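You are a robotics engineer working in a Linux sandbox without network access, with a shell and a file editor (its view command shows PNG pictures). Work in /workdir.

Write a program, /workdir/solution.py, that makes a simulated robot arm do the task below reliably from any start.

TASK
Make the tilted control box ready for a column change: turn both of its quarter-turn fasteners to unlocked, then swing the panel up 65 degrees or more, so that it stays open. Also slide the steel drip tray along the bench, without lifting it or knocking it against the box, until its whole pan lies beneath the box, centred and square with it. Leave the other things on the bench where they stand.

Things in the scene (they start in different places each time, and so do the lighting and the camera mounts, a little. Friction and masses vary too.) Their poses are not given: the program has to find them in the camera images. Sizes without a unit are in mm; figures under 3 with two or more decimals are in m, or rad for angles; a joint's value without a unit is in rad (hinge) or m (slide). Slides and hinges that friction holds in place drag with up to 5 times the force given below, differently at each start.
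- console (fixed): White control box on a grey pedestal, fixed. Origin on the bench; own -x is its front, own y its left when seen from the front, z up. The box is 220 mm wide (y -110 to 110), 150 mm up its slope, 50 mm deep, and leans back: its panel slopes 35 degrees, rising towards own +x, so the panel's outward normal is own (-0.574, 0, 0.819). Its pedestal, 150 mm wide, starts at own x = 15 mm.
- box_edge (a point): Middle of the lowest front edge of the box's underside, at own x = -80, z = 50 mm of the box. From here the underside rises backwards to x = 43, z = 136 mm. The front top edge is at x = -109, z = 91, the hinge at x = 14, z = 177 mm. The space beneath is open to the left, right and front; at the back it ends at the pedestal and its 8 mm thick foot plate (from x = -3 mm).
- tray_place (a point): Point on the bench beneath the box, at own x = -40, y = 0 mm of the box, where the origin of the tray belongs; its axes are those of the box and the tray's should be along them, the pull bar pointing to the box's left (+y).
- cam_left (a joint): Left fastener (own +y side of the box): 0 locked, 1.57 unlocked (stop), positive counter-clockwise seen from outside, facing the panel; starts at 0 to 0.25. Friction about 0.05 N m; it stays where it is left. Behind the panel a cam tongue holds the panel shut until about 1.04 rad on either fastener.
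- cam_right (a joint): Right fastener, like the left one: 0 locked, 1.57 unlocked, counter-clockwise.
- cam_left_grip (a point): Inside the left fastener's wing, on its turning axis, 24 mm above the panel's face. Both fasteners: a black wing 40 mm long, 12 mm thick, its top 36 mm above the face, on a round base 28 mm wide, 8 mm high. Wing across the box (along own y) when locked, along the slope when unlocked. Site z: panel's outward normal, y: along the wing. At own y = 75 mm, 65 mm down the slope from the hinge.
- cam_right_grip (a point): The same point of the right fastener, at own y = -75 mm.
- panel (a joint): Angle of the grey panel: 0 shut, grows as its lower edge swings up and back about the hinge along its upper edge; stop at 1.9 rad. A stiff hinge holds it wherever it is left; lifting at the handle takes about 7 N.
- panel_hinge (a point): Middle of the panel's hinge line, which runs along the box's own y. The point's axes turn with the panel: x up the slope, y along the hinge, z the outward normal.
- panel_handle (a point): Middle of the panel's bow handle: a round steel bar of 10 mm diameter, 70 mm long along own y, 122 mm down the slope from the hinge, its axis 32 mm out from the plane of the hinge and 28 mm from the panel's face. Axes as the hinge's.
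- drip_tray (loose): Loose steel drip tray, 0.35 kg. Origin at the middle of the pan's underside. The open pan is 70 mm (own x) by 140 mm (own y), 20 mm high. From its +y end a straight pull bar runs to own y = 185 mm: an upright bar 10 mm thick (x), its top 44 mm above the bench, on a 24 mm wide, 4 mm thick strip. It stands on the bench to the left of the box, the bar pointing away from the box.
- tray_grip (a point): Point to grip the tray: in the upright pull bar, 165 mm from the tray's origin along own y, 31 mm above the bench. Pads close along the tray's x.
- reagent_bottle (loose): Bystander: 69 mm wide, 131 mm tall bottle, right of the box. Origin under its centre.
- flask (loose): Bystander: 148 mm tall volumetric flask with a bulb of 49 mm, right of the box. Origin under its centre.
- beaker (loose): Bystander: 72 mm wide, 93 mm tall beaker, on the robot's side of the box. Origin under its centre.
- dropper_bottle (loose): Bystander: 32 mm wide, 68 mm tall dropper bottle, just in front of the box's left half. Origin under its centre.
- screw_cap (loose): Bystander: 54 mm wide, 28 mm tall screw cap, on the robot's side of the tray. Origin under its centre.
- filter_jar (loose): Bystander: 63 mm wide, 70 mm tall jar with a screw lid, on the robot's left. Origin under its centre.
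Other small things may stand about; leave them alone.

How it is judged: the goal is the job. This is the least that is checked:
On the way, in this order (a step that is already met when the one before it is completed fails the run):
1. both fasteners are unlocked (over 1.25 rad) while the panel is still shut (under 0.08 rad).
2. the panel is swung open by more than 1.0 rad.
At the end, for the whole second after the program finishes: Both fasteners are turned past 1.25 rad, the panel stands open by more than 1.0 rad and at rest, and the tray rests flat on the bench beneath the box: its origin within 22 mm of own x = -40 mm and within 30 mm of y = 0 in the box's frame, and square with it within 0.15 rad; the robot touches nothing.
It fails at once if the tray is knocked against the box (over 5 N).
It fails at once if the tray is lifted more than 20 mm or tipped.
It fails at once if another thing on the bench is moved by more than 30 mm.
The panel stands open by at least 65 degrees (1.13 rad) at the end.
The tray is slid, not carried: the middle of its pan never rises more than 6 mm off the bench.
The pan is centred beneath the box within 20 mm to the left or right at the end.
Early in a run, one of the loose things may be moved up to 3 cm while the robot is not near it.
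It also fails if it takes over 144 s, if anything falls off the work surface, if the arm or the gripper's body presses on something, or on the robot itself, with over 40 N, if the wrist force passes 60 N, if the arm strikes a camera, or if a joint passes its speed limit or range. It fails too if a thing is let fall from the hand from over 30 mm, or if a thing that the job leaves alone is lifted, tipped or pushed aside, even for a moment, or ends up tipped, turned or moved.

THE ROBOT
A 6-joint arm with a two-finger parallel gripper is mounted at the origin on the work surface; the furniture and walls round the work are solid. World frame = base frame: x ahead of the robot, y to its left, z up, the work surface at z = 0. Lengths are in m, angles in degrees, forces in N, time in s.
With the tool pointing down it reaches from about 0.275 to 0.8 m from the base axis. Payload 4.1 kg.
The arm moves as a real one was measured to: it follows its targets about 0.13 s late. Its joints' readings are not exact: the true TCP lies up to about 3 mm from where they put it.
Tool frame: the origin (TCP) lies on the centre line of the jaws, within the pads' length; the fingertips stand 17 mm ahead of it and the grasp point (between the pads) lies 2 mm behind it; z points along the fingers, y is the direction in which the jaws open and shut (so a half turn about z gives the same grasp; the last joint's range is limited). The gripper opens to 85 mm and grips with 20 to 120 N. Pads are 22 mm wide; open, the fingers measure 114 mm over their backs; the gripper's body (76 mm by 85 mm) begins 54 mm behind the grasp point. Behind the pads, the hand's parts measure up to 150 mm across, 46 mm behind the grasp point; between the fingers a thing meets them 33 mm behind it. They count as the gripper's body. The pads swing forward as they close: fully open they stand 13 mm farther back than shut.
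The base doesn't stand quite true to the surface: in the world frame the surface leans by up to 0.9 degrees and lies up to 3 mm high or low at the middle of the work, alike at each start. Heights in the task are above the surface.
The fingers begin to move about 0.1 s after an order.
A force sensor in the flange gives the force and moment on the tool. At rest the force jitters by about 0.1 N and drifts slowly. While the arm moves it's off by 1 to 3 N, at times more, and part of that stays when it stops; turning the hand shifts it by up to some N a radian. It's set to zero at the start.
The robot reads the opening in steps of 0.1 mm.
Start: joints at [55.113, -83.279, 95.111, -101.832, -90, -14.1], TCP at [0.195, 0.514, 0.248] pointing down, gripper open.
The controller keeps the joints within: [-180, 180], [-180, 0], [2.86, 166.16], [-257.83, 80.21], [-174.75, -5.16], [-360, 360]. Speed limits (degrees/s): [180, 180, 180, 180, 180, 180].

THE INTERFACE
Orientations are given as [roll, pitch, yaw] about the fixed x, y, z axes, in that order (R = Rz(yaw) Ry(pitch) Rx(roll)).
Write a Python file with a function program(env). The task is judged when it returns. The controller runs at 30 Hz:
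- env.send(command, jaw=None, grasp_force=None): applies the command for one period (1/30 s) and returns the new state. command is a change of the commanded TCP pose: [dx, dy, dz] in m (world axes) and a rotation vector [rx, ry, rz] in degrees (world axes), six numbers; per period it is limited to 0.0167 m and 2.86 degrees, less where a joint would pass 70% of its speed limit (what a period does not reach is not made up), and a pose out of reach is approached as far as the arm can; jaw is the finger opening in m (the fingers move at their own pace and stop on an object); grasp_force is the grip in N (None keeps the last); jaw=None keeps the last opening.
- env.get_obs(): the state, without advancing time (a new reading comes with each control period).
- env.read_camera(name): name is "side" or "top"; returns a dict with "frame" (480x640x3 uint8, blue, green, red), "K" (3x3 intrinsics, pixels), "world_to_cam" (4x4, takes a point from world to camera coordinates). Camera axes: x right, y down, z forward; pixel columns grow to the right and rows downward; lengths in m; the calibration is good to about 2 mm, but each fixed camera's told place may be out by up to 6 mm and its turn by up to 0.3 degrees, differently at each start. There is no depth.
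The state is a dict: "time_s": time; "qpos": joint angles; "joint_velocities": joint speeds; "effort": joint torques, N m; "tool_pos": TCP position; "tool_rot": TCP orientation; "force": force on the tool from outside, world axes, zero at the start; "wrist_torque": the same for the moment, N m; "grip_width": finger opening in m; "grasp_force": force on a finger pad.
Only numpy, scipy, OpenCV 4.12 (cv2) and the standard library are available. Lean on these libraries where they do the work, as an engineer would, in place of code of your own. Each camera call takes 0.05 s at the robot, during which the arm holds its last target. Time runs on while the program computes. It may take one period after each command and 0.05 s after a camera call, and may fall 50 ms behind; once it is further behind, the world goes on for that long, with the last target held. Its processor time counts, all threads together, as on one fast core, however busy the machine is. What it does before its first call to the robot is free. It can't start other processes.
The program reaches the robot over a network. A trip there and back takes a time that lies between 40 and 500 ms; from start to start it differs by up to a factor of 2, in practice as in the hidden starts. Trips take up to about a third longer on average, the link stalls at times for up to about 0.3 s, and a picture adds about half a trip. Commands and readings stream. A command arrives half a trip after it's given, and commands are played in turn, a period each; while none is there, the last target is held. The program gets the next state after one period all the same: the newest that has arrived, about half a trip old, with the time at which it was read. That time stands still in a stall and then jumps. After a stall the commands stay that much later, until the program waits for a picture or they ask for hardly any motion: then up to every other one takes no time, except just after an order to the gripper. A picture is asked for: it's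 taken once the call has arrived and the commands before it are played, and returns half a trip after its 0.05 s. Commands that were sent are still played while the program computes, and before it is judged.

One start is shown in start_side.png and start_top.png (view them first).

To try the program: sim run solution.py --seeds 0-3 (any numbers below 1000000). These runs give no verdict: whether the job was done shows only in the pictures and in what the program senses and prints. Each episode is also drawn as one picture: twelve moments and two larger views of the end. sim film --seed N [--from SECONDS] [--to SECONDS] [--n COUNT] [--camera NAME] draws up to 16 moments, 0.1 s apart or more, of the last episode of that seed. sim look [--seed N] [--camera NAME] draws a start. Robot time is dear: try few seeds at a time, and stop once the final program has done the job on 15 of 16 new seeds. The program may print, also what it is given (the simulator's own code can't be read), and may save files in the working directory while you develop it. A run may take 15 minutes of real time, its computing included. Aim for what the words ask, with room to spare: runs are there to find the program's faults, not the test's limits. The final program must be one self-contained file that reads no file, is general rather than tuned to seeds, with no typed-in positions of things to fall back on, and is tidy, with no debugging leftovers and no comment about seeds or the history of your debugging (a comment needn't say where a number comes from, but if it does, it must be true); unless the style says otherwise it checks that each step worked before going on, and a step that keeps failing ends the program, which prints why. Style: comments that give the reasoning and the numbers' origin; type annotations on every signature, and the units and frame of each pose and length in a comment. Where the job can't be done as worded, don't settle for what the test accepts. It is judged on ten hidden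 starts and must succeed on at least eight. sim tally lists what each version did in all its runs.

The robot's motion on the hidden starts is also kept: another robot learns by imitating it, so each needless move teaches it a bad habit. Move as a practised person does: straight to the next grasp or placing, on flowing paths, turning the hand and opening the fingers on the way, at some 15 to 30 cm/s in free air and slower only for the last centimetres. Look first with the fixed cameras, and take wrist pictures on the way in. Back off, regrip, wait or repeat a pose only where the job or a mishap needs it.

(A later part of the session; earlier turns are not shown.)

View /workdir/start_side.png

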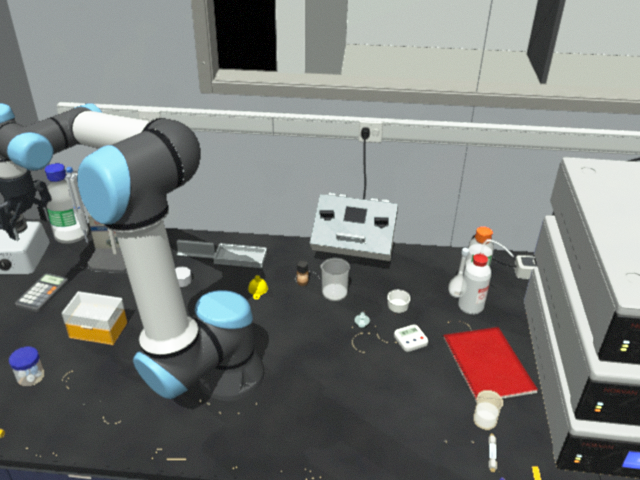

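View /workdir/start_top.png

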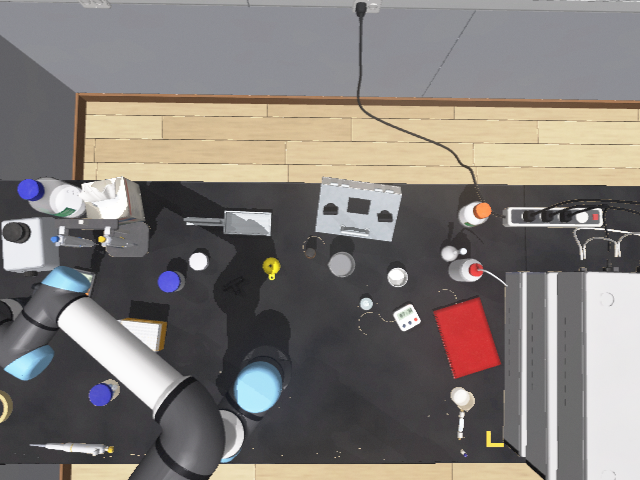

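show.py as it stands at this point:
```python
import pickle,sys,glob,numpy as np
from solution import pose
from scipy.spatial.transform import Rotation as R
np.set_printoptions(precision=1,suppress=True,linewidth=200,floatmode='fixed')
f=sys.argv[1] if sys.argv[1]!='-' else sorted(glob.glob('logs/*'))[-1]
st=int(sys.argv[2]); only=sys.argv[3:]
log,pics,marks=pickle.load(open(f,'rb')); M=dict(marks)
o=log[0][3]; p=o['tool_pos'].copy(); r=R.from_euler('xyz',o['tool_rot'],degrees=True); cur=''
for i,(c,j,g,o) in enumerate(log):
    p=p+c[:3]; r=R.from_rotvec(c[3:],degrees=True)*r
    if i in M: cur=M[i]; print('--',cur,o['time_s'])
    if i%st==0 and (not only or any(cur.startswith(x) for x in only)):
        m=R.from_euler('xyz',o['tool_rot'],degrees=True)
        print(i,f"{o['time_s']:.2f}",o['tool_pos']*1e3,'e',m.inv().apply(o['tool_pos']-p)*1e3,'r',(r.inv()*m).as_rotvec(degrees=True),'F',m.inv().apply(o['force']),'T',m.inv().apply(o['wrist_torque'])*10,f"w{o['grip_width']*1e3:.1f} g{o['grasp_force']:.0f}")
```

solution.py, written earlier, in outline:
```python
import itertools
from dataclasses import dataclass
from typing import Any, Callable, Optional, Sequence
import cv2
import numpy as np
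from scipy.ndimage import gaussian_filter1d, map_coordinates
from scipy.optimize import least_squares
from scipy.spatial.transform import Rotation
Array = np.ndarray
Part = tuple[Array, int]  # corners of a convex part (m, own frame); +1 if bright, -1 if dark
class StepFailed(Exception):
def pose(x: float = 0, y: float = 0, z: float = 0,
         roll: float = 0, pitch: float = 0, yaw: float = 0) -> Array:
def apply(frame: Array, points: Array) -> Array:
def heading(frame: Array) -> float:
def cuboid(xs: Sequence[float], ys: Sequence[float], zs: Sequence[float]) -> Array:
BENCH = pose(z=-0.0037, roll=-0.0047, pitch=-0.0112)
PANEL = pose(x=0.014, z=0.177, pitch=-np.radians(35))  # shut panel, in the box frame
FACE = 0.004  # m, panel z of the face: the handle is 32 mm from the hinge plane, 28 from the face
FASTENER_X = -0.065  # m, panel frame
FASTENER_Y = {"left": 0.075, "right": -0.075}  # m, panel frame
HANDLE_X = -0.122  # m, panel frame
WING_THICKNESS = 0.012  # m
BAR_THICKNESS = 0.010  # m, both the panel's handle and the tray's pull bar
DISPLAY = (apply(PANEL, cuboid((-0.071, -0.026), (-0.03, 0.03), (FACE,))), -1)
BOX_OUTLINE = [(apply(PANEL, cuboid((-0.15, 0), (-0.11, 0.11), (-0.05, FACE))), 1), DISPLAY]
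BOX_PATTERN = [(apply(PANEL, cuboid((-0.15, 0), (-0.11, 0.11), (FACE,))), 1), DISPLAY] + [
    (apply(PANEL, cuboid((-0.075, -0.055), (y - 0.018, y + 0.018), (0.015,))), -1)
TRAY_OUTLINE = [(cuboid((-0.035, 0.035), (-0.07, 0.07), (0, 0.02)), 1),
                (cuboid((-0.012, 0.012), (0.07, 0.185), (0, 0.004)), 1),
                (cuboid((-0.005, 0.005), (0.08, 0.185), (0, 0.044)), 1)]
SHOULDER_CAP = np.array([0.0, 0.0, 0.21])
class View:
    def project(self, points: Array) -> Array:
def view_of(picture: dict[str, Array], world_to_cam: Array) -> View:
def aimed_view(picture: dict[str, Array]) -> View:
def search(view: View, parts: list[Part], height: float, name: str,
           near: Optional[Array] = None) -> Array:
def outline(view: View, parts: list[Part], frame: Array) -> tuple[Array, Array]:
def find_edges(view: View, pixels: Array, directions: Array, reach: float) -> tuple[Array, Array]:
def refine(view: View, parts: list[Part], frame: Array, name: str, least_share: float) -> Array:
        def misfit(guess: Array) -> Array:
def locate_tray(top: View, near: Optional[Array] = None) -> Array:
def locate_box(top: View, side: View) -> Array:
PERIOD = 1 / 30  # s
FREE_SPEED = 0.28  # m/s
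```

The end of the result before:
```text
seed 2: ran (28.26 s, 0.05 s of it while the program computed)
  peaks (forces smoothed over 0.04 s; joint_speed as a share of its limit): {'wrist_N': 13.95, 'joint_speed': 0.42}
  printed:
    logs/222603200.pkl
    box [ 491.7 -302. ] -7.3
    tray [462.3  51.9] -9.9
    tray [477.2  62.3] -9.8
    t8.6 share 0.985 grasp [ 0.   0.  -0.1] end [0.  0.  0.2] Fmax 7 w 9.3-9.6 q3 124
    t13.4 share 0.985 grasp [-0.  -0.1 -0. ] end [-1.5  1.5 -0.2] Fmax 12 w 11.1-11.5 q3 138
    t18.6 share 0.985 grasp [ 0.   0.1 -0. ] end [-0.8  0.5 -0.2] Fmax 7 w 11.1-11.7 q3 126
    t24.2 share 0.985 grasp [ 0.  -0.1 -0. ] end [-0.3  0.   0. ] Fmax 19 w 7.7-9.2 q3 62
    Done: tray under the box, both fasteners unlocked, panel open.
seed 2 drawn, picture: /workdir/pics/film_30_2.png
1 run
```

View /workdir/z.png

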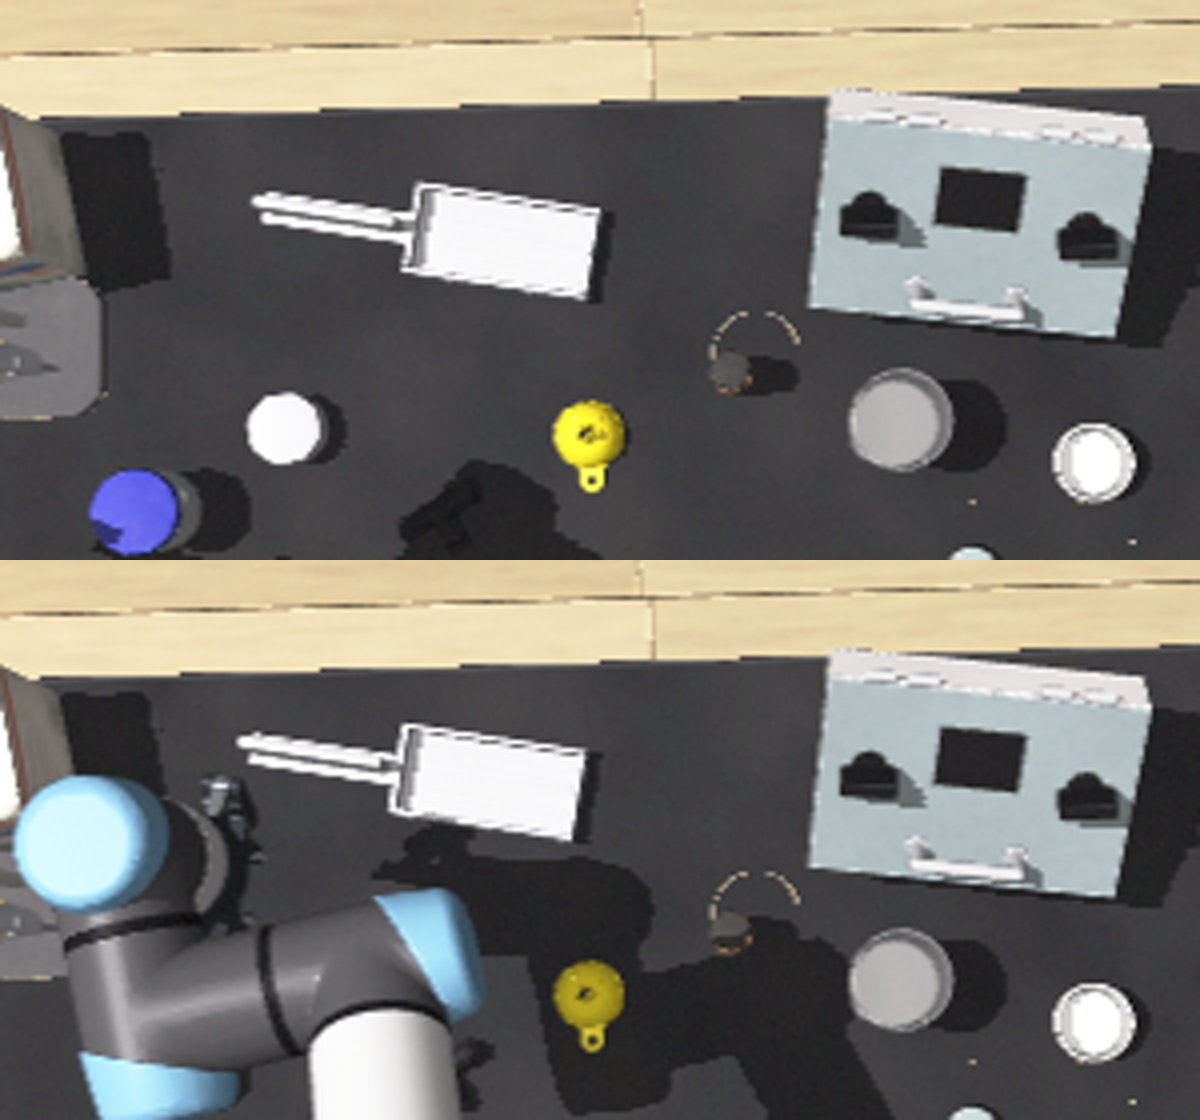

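```bash
cd /workdir; cat > final.py <<'E'
import pickle,sys,glob
from solution import *
import solution as S
def draw(im,v,corners,frame,col,k,o):
    c=corners; u=(v.project(apply(frame,c))+.5-o)*k
    for i in range(len(c)):
        for j in range(i):
            if bin(i^j).count('1')==1: cv2.line(im,tuple(u[i].astype(int)),tuple(u[j].astype(int)),col,1)
tiles=[]
for f in sys.argv[1:]:
    P=pickle.load(open(f,'rb'))[1]; p=[x[2] for x in P]
    t,s=aimed_view(p[0]),aimed_view(p[1]); row=[]; msg=f
    bt=refine(t,BOX_OUTLINE,search(t,BOX_PATTERN,.14,''),'',0); bs=refine(s,BOX_OUTLINE,bt,'',0)
    t2,s2=view_of(p[-2],t.world_to_cam),view_of(p[-1],s.world_to_cam)
    # tray relative to box, both cameras together, only the parts not under the box in the top view
    rel=np.array([LANE_X,0,0.])
    for reach in(4,3,2):
        obs=[]
        for v,b in((t2,bt),(s2,bs)):
            fr=b@pose(rel[0],rel[1],yaw=rel[2]); pts,d=outline(v,TRAY_OUTLINE,fr); px=v.project(apply(fr,pts)); off,ok=find_edges(v,px,d,reach)
            ok&=(pts[:,1]>.125) if v is t2 else ((pts[:,1]>.125)|((pts[:,2]<.001)&(pts[:,0]<0)))
            obs.append((v,b,pts[ok],d[ok],(px+off[:,None]*d)[ok]))
        r=least_squares(lambda g:np.concatenate([((v.project(apply(b@pose(g[0],g[1],yaw=g[2]),q))-e)*d).sum(1) for v,b,q,d,e in obs]),rel,loss='cauchy',f_scale=.5,x_scale=[.003,.003,.03]); rel=r.x
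    # panel angle from the two wings' dark bases and handle is hard; use the panel's side/front edges by gradient score
    g=np.hypot(cv2.Sobel(s2.grey,-1,1,0),cv2.Sobel(s2.grey,-1,0,1)); A=np.radians(np.arange(45,100,.5))
    e=np.array([[-.15,y,.002] for y in np.linspace(-.1,.1,60)])
    sc=[map_coordinates(g,s2.project(apply(bs@PANEL@pose(pitch=a),e)).T[::-1],order=1).mean() for a in A]
    print(f,f"tray x {rel[0]*1e3:.1f} y {rel[1]*1e3:.1f} yaw {np.degrees(rel[2]):.1f} n{len(r.fun)} panel {np.degrees(A[np.argmax(sc)]):.0f}")
    for v,b,pic in((t2,bt,p[-2]),(s2,bs,p[-1])):
        c=v.project(apply(b,np.array([-.05,.035,.14]))).astype(int); o=c-[68,58]; k=3.5
        im=cv2.resize(pic['frame'][o[1]:o[1]+116,o[0]:o[0]+136],None,fx=k,fy=k,interpolation=cv2.INTER_CUBIC)
        im=(255*(im/255.)**.75).astype(np.uint8)
        for cs,_ in TRAY_OUTLINE[::2]: draw(im,v,cs,b@pose(LANE_X),(0,255,0),k,o)
        draw(im,v,cuboid((-.15,0),(-.11,.11),(0,.004)),b@PANEL@pose(pitch=PANEL_OPEN),(0,0,255),k,o)
        row.append(im)
    tiles.append(np.hstack(row))
if len(tiles)>1 and len(tiles)%2: tiles.append(tiles[0]*0)
cv2.imwrite('z.png',tiles[0] if len(tiles)==1 else np.vstack([np.hstack(tiles[i:i+2]) for i in range(0,len(tiles),2)]))
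E
python3 - <<'E'
import pickle,glob,cv2,numpy as np
for f in sorted(glob.glob('data/c*')):
    d=pickle.load(open(f,'rb'));print((abs(d['top']['frame'].astype(int)-d['top2']['frame']).max(2)>50).sum(),end=' ')
E
sim film --seed 2 --from 0.2 --to 4 --n 16 --camera top; sim run dev.py --seeds 3-5 | tee o.txt;  python3 final.py logs/222603200.pkl $(grep -o 'logs/.*pkl' o.txt)
```

View /workdir/z.png

```text
9 0 0 0 0 8 0 1 1 0 0 1 picture: /workdir/pics/part_3_2.png
seed 3: ran (31.2 s, 0.06 s of it while the program computed)
  peaks (forces smoothed over 0.04 s; joint_speed as a share of its limit): {'wrist_N': 14.3, 'joint_speed': 0.41}
  printed:
    logs/222703461.pkl
    box [ 488.2 -307.9] -0.9
    tray [443.9  31.7] -7.6
    tray [465.   23.5] -7.5
    t9.8 share 0.985 grasp [ 0.   0.  -0.1] end [0.  0.  0.2] Fmax 6 w 9.3-9.6 q3 127
    t15.1 share 0.990 grasp [ 0.  -0.2  0. ] end [-0.4  0.8 -0.1] Fmax 15 w 11.1-11.7 q3 137
    t20.6 share 0.985 grasp [-0.   0.2 -0.1] end [-0.5  0.3 -0.2] Fmax 5 w 11.4-12.3 q3 121
    t26.6 share 0.985 grasp [-0.  -0.1 -0. ] end [-0.4 -0.2  0.2] Fmax 16 w 7.7-9.2 q3 64
    Done: tray under the box, both fasteners unlocked, panel open.
seed 4: stopped at 5.32 s: the force at the wrist passed 60 N (5.32 s, 0.05 s of it while the program computed)
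  peaks (forces smoothed over 0.04 s; joint_speed as a share of its limit): {'wrist_N': 60.66, 'joint_speed': 0.31}
  printed:
    logs/222705088.pkl
    box [ 503.5 -277.3] -7.8
    tray [460.   24.9] -7.3
    tray [460.   24.9] -7.3
seed 5: stopped at 5.01 s: the force at the wrist passed 60 N (5.01 s, 0.05 s of it while the program computed)
  peaks (forces smoothed over 0.04 s; joint_speed as a share of its limit): {'wrist_N': 69.07, 'joint_speed': 0.29}
  printed:
    logs/222705080.pkl
    box [ 501.6 -245.3] -5.0
    tray [441.3  26.3] -10.3
    tray [441.3  26.3] -10.3
seed 3 drawn, picture: /workdir/pics/film_33_3.png
seed 4 drawn, picture: /workdir/pics/film_33_4.png
seed 5 drawn, picture: /workdir/pics/film_33_5.png
3 run
logs/222603200.pkl tray x -48.0 y -1.6 yaw -0.5 n141 panel 76
logs/222703461.pkl tray x -47.9 y -1.5 yaw -0.4 n132 panel 67
logs/222705088.pkl tray x -43.9 y -11.5 yaw -1.6 n16 panel 62
logs/222705080.pkl tray x -10670.7 y 109139.5 yaw 18.4 n0 panel 56
```

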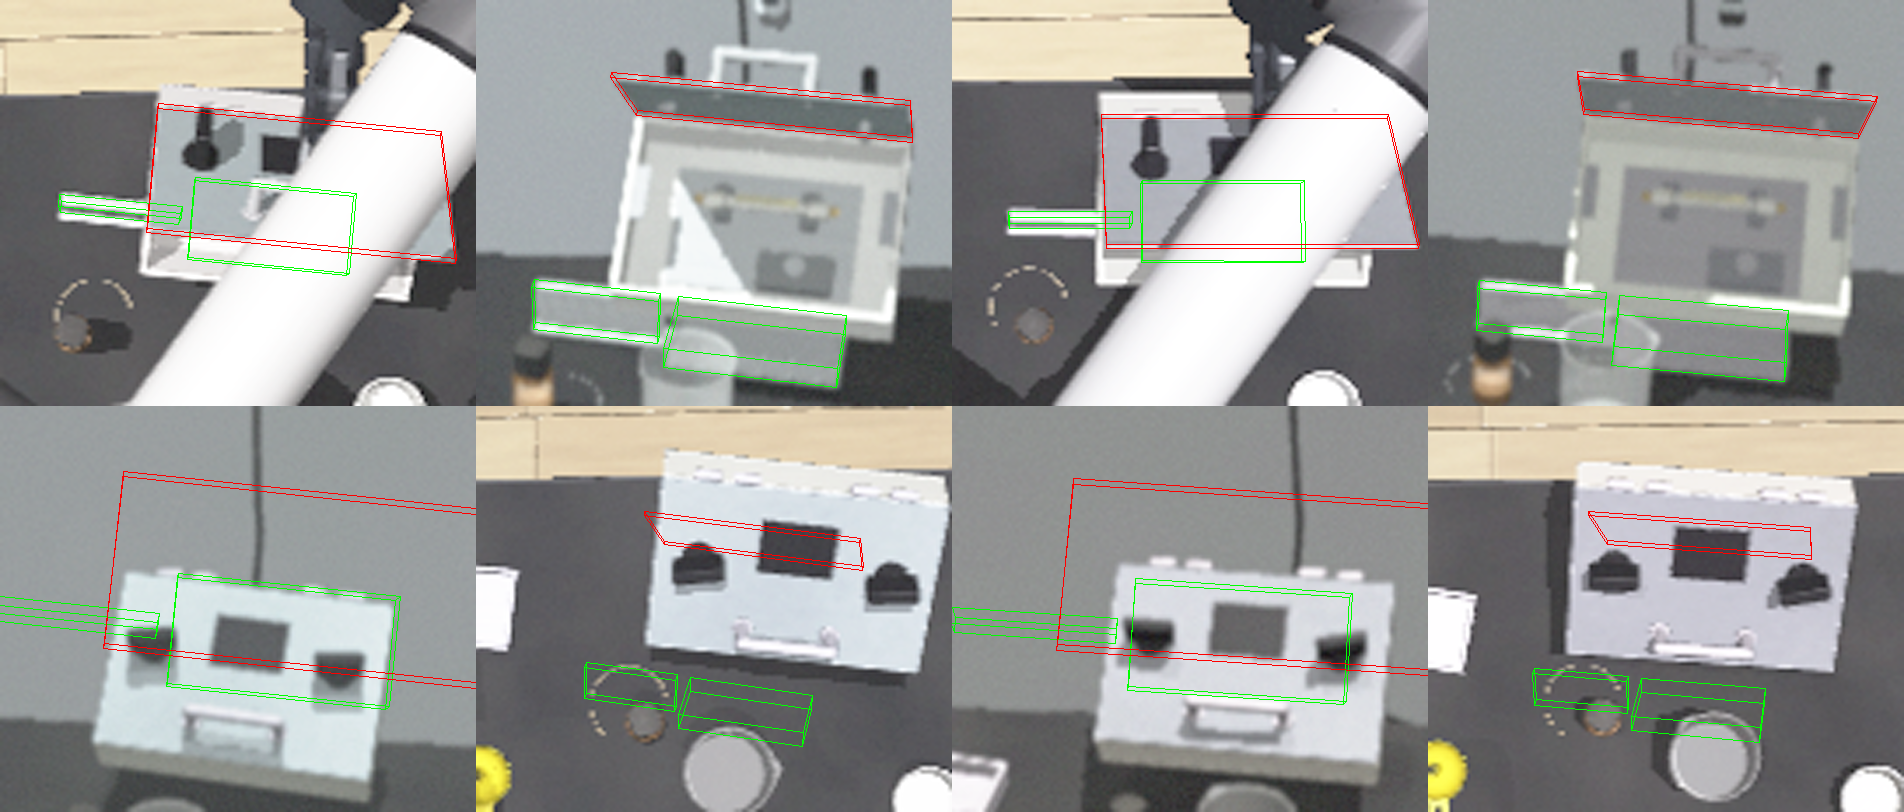

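```bash
cd /workdir; sim film --seed 5 --from 3.4 --to 5.0 --n 16 --camera side; python3 show.py logs/222705080.pkl 3 | tail -22
```

View /workdir/pics/film_33_5.png

View /workdir/pics/part_3_2.png

```text
picture: /workdir/pics/part_4_5.png
-- travel 0.9667
0 0.97 [195.2 514.2 248.3] e [ 0.0 -0.0 -0.0] r [0.0 0.0 0.0] F [-0.1 -0.3 -0.3] T [-0.0 -0.0 -0.1] w85.4 g0
3 1.07 [195.2 514.2 248.3] e [ 1.9 -0.7 -0.3] r [ 0.0 -0.0 -0.0] F [-0.2  0.1 -0.1] T [-0.0 -0.0 -0.0] w85.4 g0
6 1.16 [195.2 514.2 248.3] e [ 9.4 -3.6 -1.3] r [ 0.0 -0.0 -0.0] F [ 0.1 -0.0  0.4] T [ 0.0  0.0 -0.1] w85.4 g0
9 1.27 [195.2 514.2 248.3] e [23.4 -8.9 -3.3] r [ 0.0 -0.0 -0.0] F [ 0.0 -0.3 -0.1] T [0.0 0.0 0.1] w85.4 g0
12 1.36 [195.2 514.2 248.3] e [ 43.9 -16.7  -6.2] r [ 0.0 -0.0 -0.0] F [-0.1 -0.1  0.3] T [-0.0 -0.0  0.0] w85.4 g0
15 1.48 [195.2 512.7 248.0] e [ 67.8 -25.7  -9.5] r [ 0.0 -0.0 -0.0] F [-0.0  0.2 -0.1] T [ 0.2  0.3 -0.2] w72.1 g0
18 1.57 [195.2 507.5 247.4] e [ 88.8 -34.1 -12.7] r [ 0.0 -0.0  0.0] F [ 0.6  0.2 -0.1] T [ 0.2  0.8 -0.2] w59.1 g0
21 1.64 [195.2 500.5 246.4] e [107.4 -43.0 -16.1] r [ 0.0 -0.0  0.1] F [ 2.3 -0.1  0.4] T [0.4 1.3 0.2] w49.1 g0
24 1.76 [195.4 480.8 243.9] e [113.2 -48.9 -18.7] r [ 0.0 -0.0  0.3] F [-0.8 -0.7 -1.1] T [ 0.1  0.9 -0.1] w36.1 g0
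27 1.82 [195.4 465.5 242.0] e [122.0 -58.3 -22.6] r [ 0.1 -0.0  0.7] F [0.4 1.2 0.7] T [-0.1  0.9 -0.0] w36.0 g0
30 1.96 [195.7 430.6 237.5] e [110.5 -62.6 -25.0] r [ 0.1 -0.0  1.2] F [-0.9 -0.1 -1.3] T [-0.4 -0.6 -0.1] w36.0 g0
33 2.05 [196.5 406.8 234.1] e [107.4 -72.5 -29.4] r [0.1 0.0 1.8] F [ 0.8  2.3 -1.2] T [-0.3  0.4 -0.1] w36.0 g0
36 2.16 [199.0 377.6 229.3] e [ 96.8 -81.0 -33.5] r [0.2 0.0 2.5] F [ 0.4  0.8 -0.9] T [-0.2  0.0 -0.1] w36.0 g0
39 2.27 [203.1 350.2 223.9] e [ 84.8 -90.5 -37.9] r [0.2 0.0 3.3] F [-0.4 -0.1 -0.4] T [-0.1 -0.1  0.0] w36.0 g0
42 2.37 [208.6 327.4 218.6] e [  73.8 -101.6  -43.2] r [0.3 0.1 4.2] F [-0.4 -1.3 -0.5] T [ 0.8 -0.0 -0.0] w36.0 g0
45 2.44 [214.8 308.9 213.6] e [  63.0 -114.5  -49.1] r [0.3 0.1 5.2] F [-1.8 -0.1 -0.4] T [ 0.3 -0.1  0.0] w36.0 g0
48 2.58 [231.0 275.4 202.4] e [  38.8 -112.5  -49.0] r [0.4 0.1 5.7] F [-0.0  1.2 -2.0] T [ 0.5 -0.6 -0.2] w36.0 g0
51 2.67 [243.5 257.5 194.9] e [  25.7 -115.7  -50.6] r [0.4 0.1 6.1] F [ 0.4  1.0 -2.0] T [ 0.2 -0.6 -0.2] w36.0 g0
54 2.76 [259.7 240.3 185.9] e [  14.7 -109.5  -48.1] r [0.4 0.1 6.0] F [-1.1  0.4  0.2] T [ 0.7 -1.0 -0.1] w36.0 g0
57 2.87 [281.8 223.5 174.6] e [  6.6 -91.6 -40.5] r [0.3 0.1 5.2] F [-0.6 -1.8  1.1] T [ 0.3 -0.8 -0.2] w36.0 g0
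60 2.98 [306.2 210.8 163.0] e [  2.5 -67.0 -29.8] r [0.2 0.0 3.9] F [-1.7  2.1 -0.8] T [ 0.0 -1.0 -0.2] w36.0 g0
```

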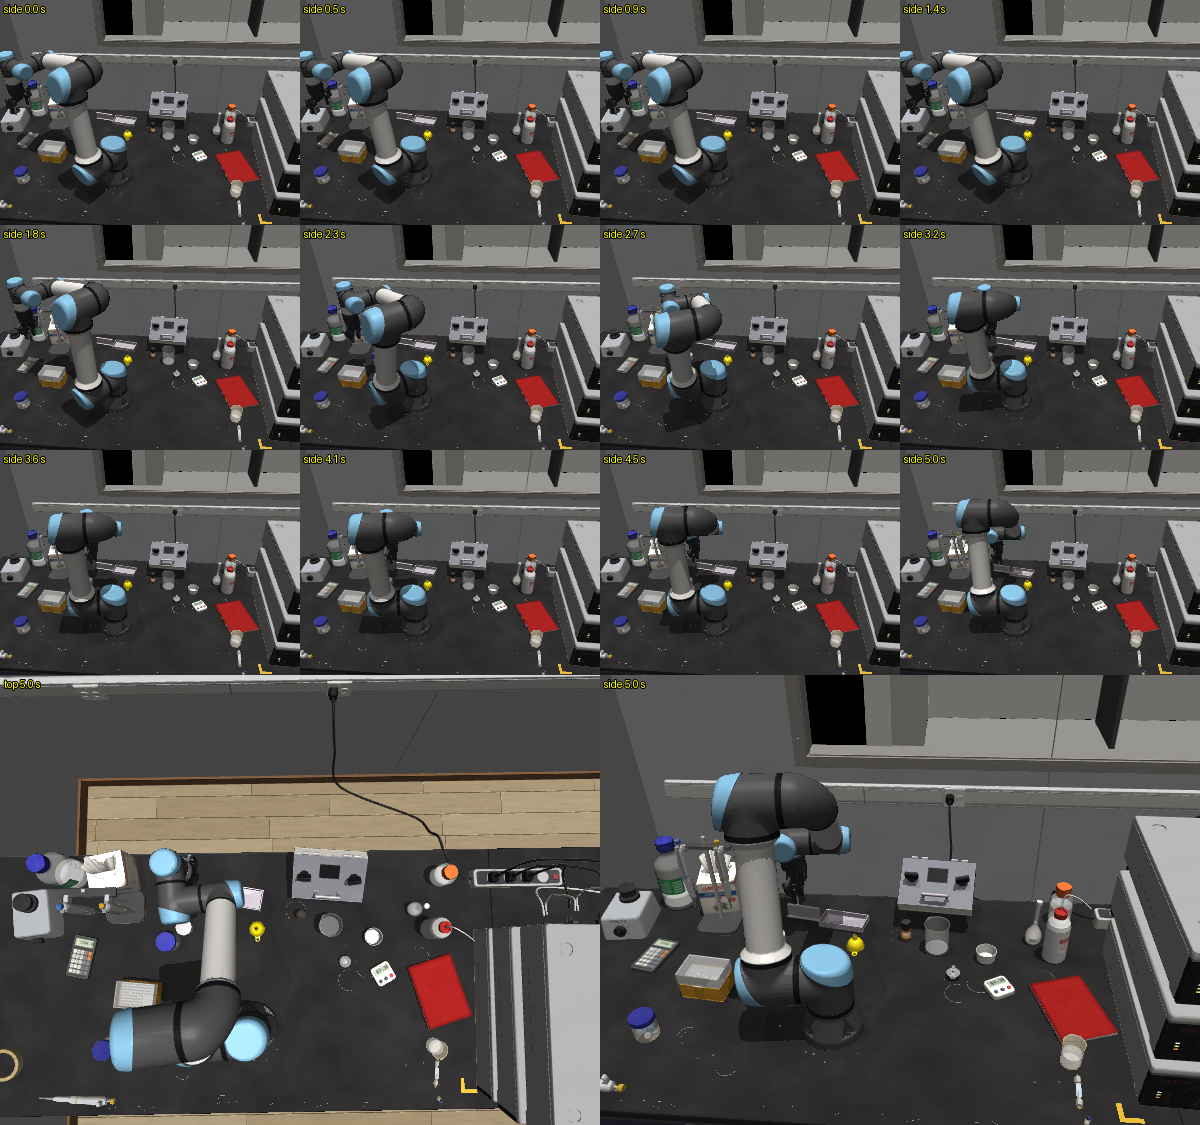

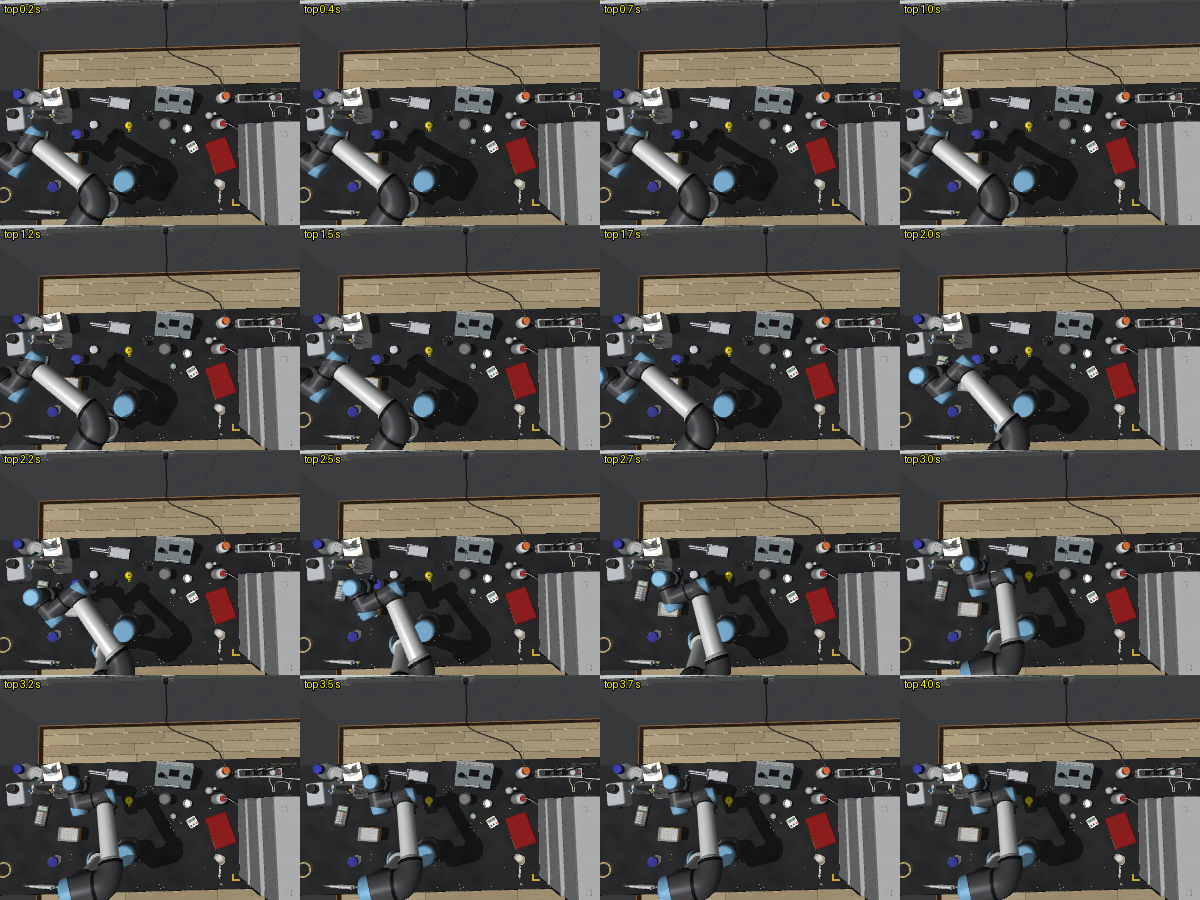

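```bash
cd /workdir; cat > appr_body.py <<'E'
def program(env):
    arm=Arm(env)
    top=aimed_view(env.read_camera("top")); tray=_lt(top); t0=tray
    G=tray@TRAY_GRIP
    way=[(-.24,.12,.19),(-.2,.05,.16),(-.16,0,.13),(-.13,0,.12),(-.1,0,.1),(-.1,0,.1),(-.085,0,.085),(-.07,0,.07),(-.07,0,.045),(-.055,0,.04),(-.03,0,.04),(0,0,.04),(-.1,0,.06)]
    for w in way:
        arm.travel([pose(*w)@G],0,FREE_SPEED,jaw=OPENING)
        for _ in range(4): arm.step(arm.target)
        v=view_of(env.read_camera('top'),top.world_to_cam)
        try:
            t=_lt(v,t0); m=str(((t-t0)[:2,3]*1e3).round(0))
        except StepFailed as e: m=str(e)
        h=arm.target[:3,3]
        print(f"{env.get_obs()['time_s']:.1f} grip {np.linalg.norm(h-G[:3,3]):.3f} origin {np.linalg.norm(h-t0[:3,3]):.3f}",m)
_lt=locate_tray
E
cat solution.py appr_body.py > dev.py; sim run dev.py --seeds 4-5
```

View /workdir/pics/part_4_5.png

```text
seed 4: ran (19.9 s)
  peaks (forces smoothed over 0.04 s; joint_speed as a share of its limit): {'wrist_N': 1.27, 'joint_speed': 0.27}
  printed:
    2.4 grip 0.329 origin 0.424 [0. 0.]
    4.0 grip 0.261 origin 0.341 [18. -9.]
    5.7 grip 0.206 origin 0.271 [18. -9.]
    7.0 grip 0.177 origin 0.251 [18. -9.]
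    8.3 grip 0.141 origin 0.227 [18. -9.]
    9.2 grip 0.141 origin 0.227 [18. -9.]
    10.5 grip 0.120 origin 0.214 [18. -9.]
    11.7 grip 0.099 origin 0.202 [18. -9.]
    13.0 grip 0.083 origin 0.190 [18. -9.]
    14.2 grip 0.068 origin 0.185 [18. -9.]
    15.5 grip 0.050 origin 0.182 [18. -9.]
    16.8 grip 0.040 origin 0.183 [18. -9.]
    18.4 grip 0.117 origin 0.206 [18. -9.]
seed 5: ran (19.06 s)
  peaks (forces smoothed over 0.04 s; joint_speed as a share of its limit): {'wrist_N': 0.94, 'joint_speed': 0.25}
  printed:
    2.3 grip 0.329 origin 0.419 [-0. -0.]
    3.9 grip 0.261 origin 0.335 [-0. -0.]
    5.4 grip 0.206 origin 0.266 [-26.  12.]
    6.6 grip 0.177 origin 0.246 [-26.  12.]
    7.9 grip 0.141 origin 0.223 [-26.  12.]
    8.8 grip 0.141 origin 0.223 [-26.  12.]
    9.9 grip 0.120 origin 0.210 [-26.  12.]
    11.1 grip 0.099 origin 0.199 [-26.  12.]
    12.4 grip 0.083 origin 0.187 [-26.  12.]
    13.5 grip 0.068 origin 0.182 [-26.  12.]
    14.8 grip 0.050 origin 0.181 [-26.  12.]
    16.0 grip 0.040 origin 0.183 the tray is not to be seen (best match 0.44)
    17.6 grip 0.117 origin 0.202 [-26.  12.]
seed 4 drawn, picture: /workdir/pics/film_35_4.png
seed 5 drawn, picture: /workdir/pics/film_35_5.png
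2 run
```

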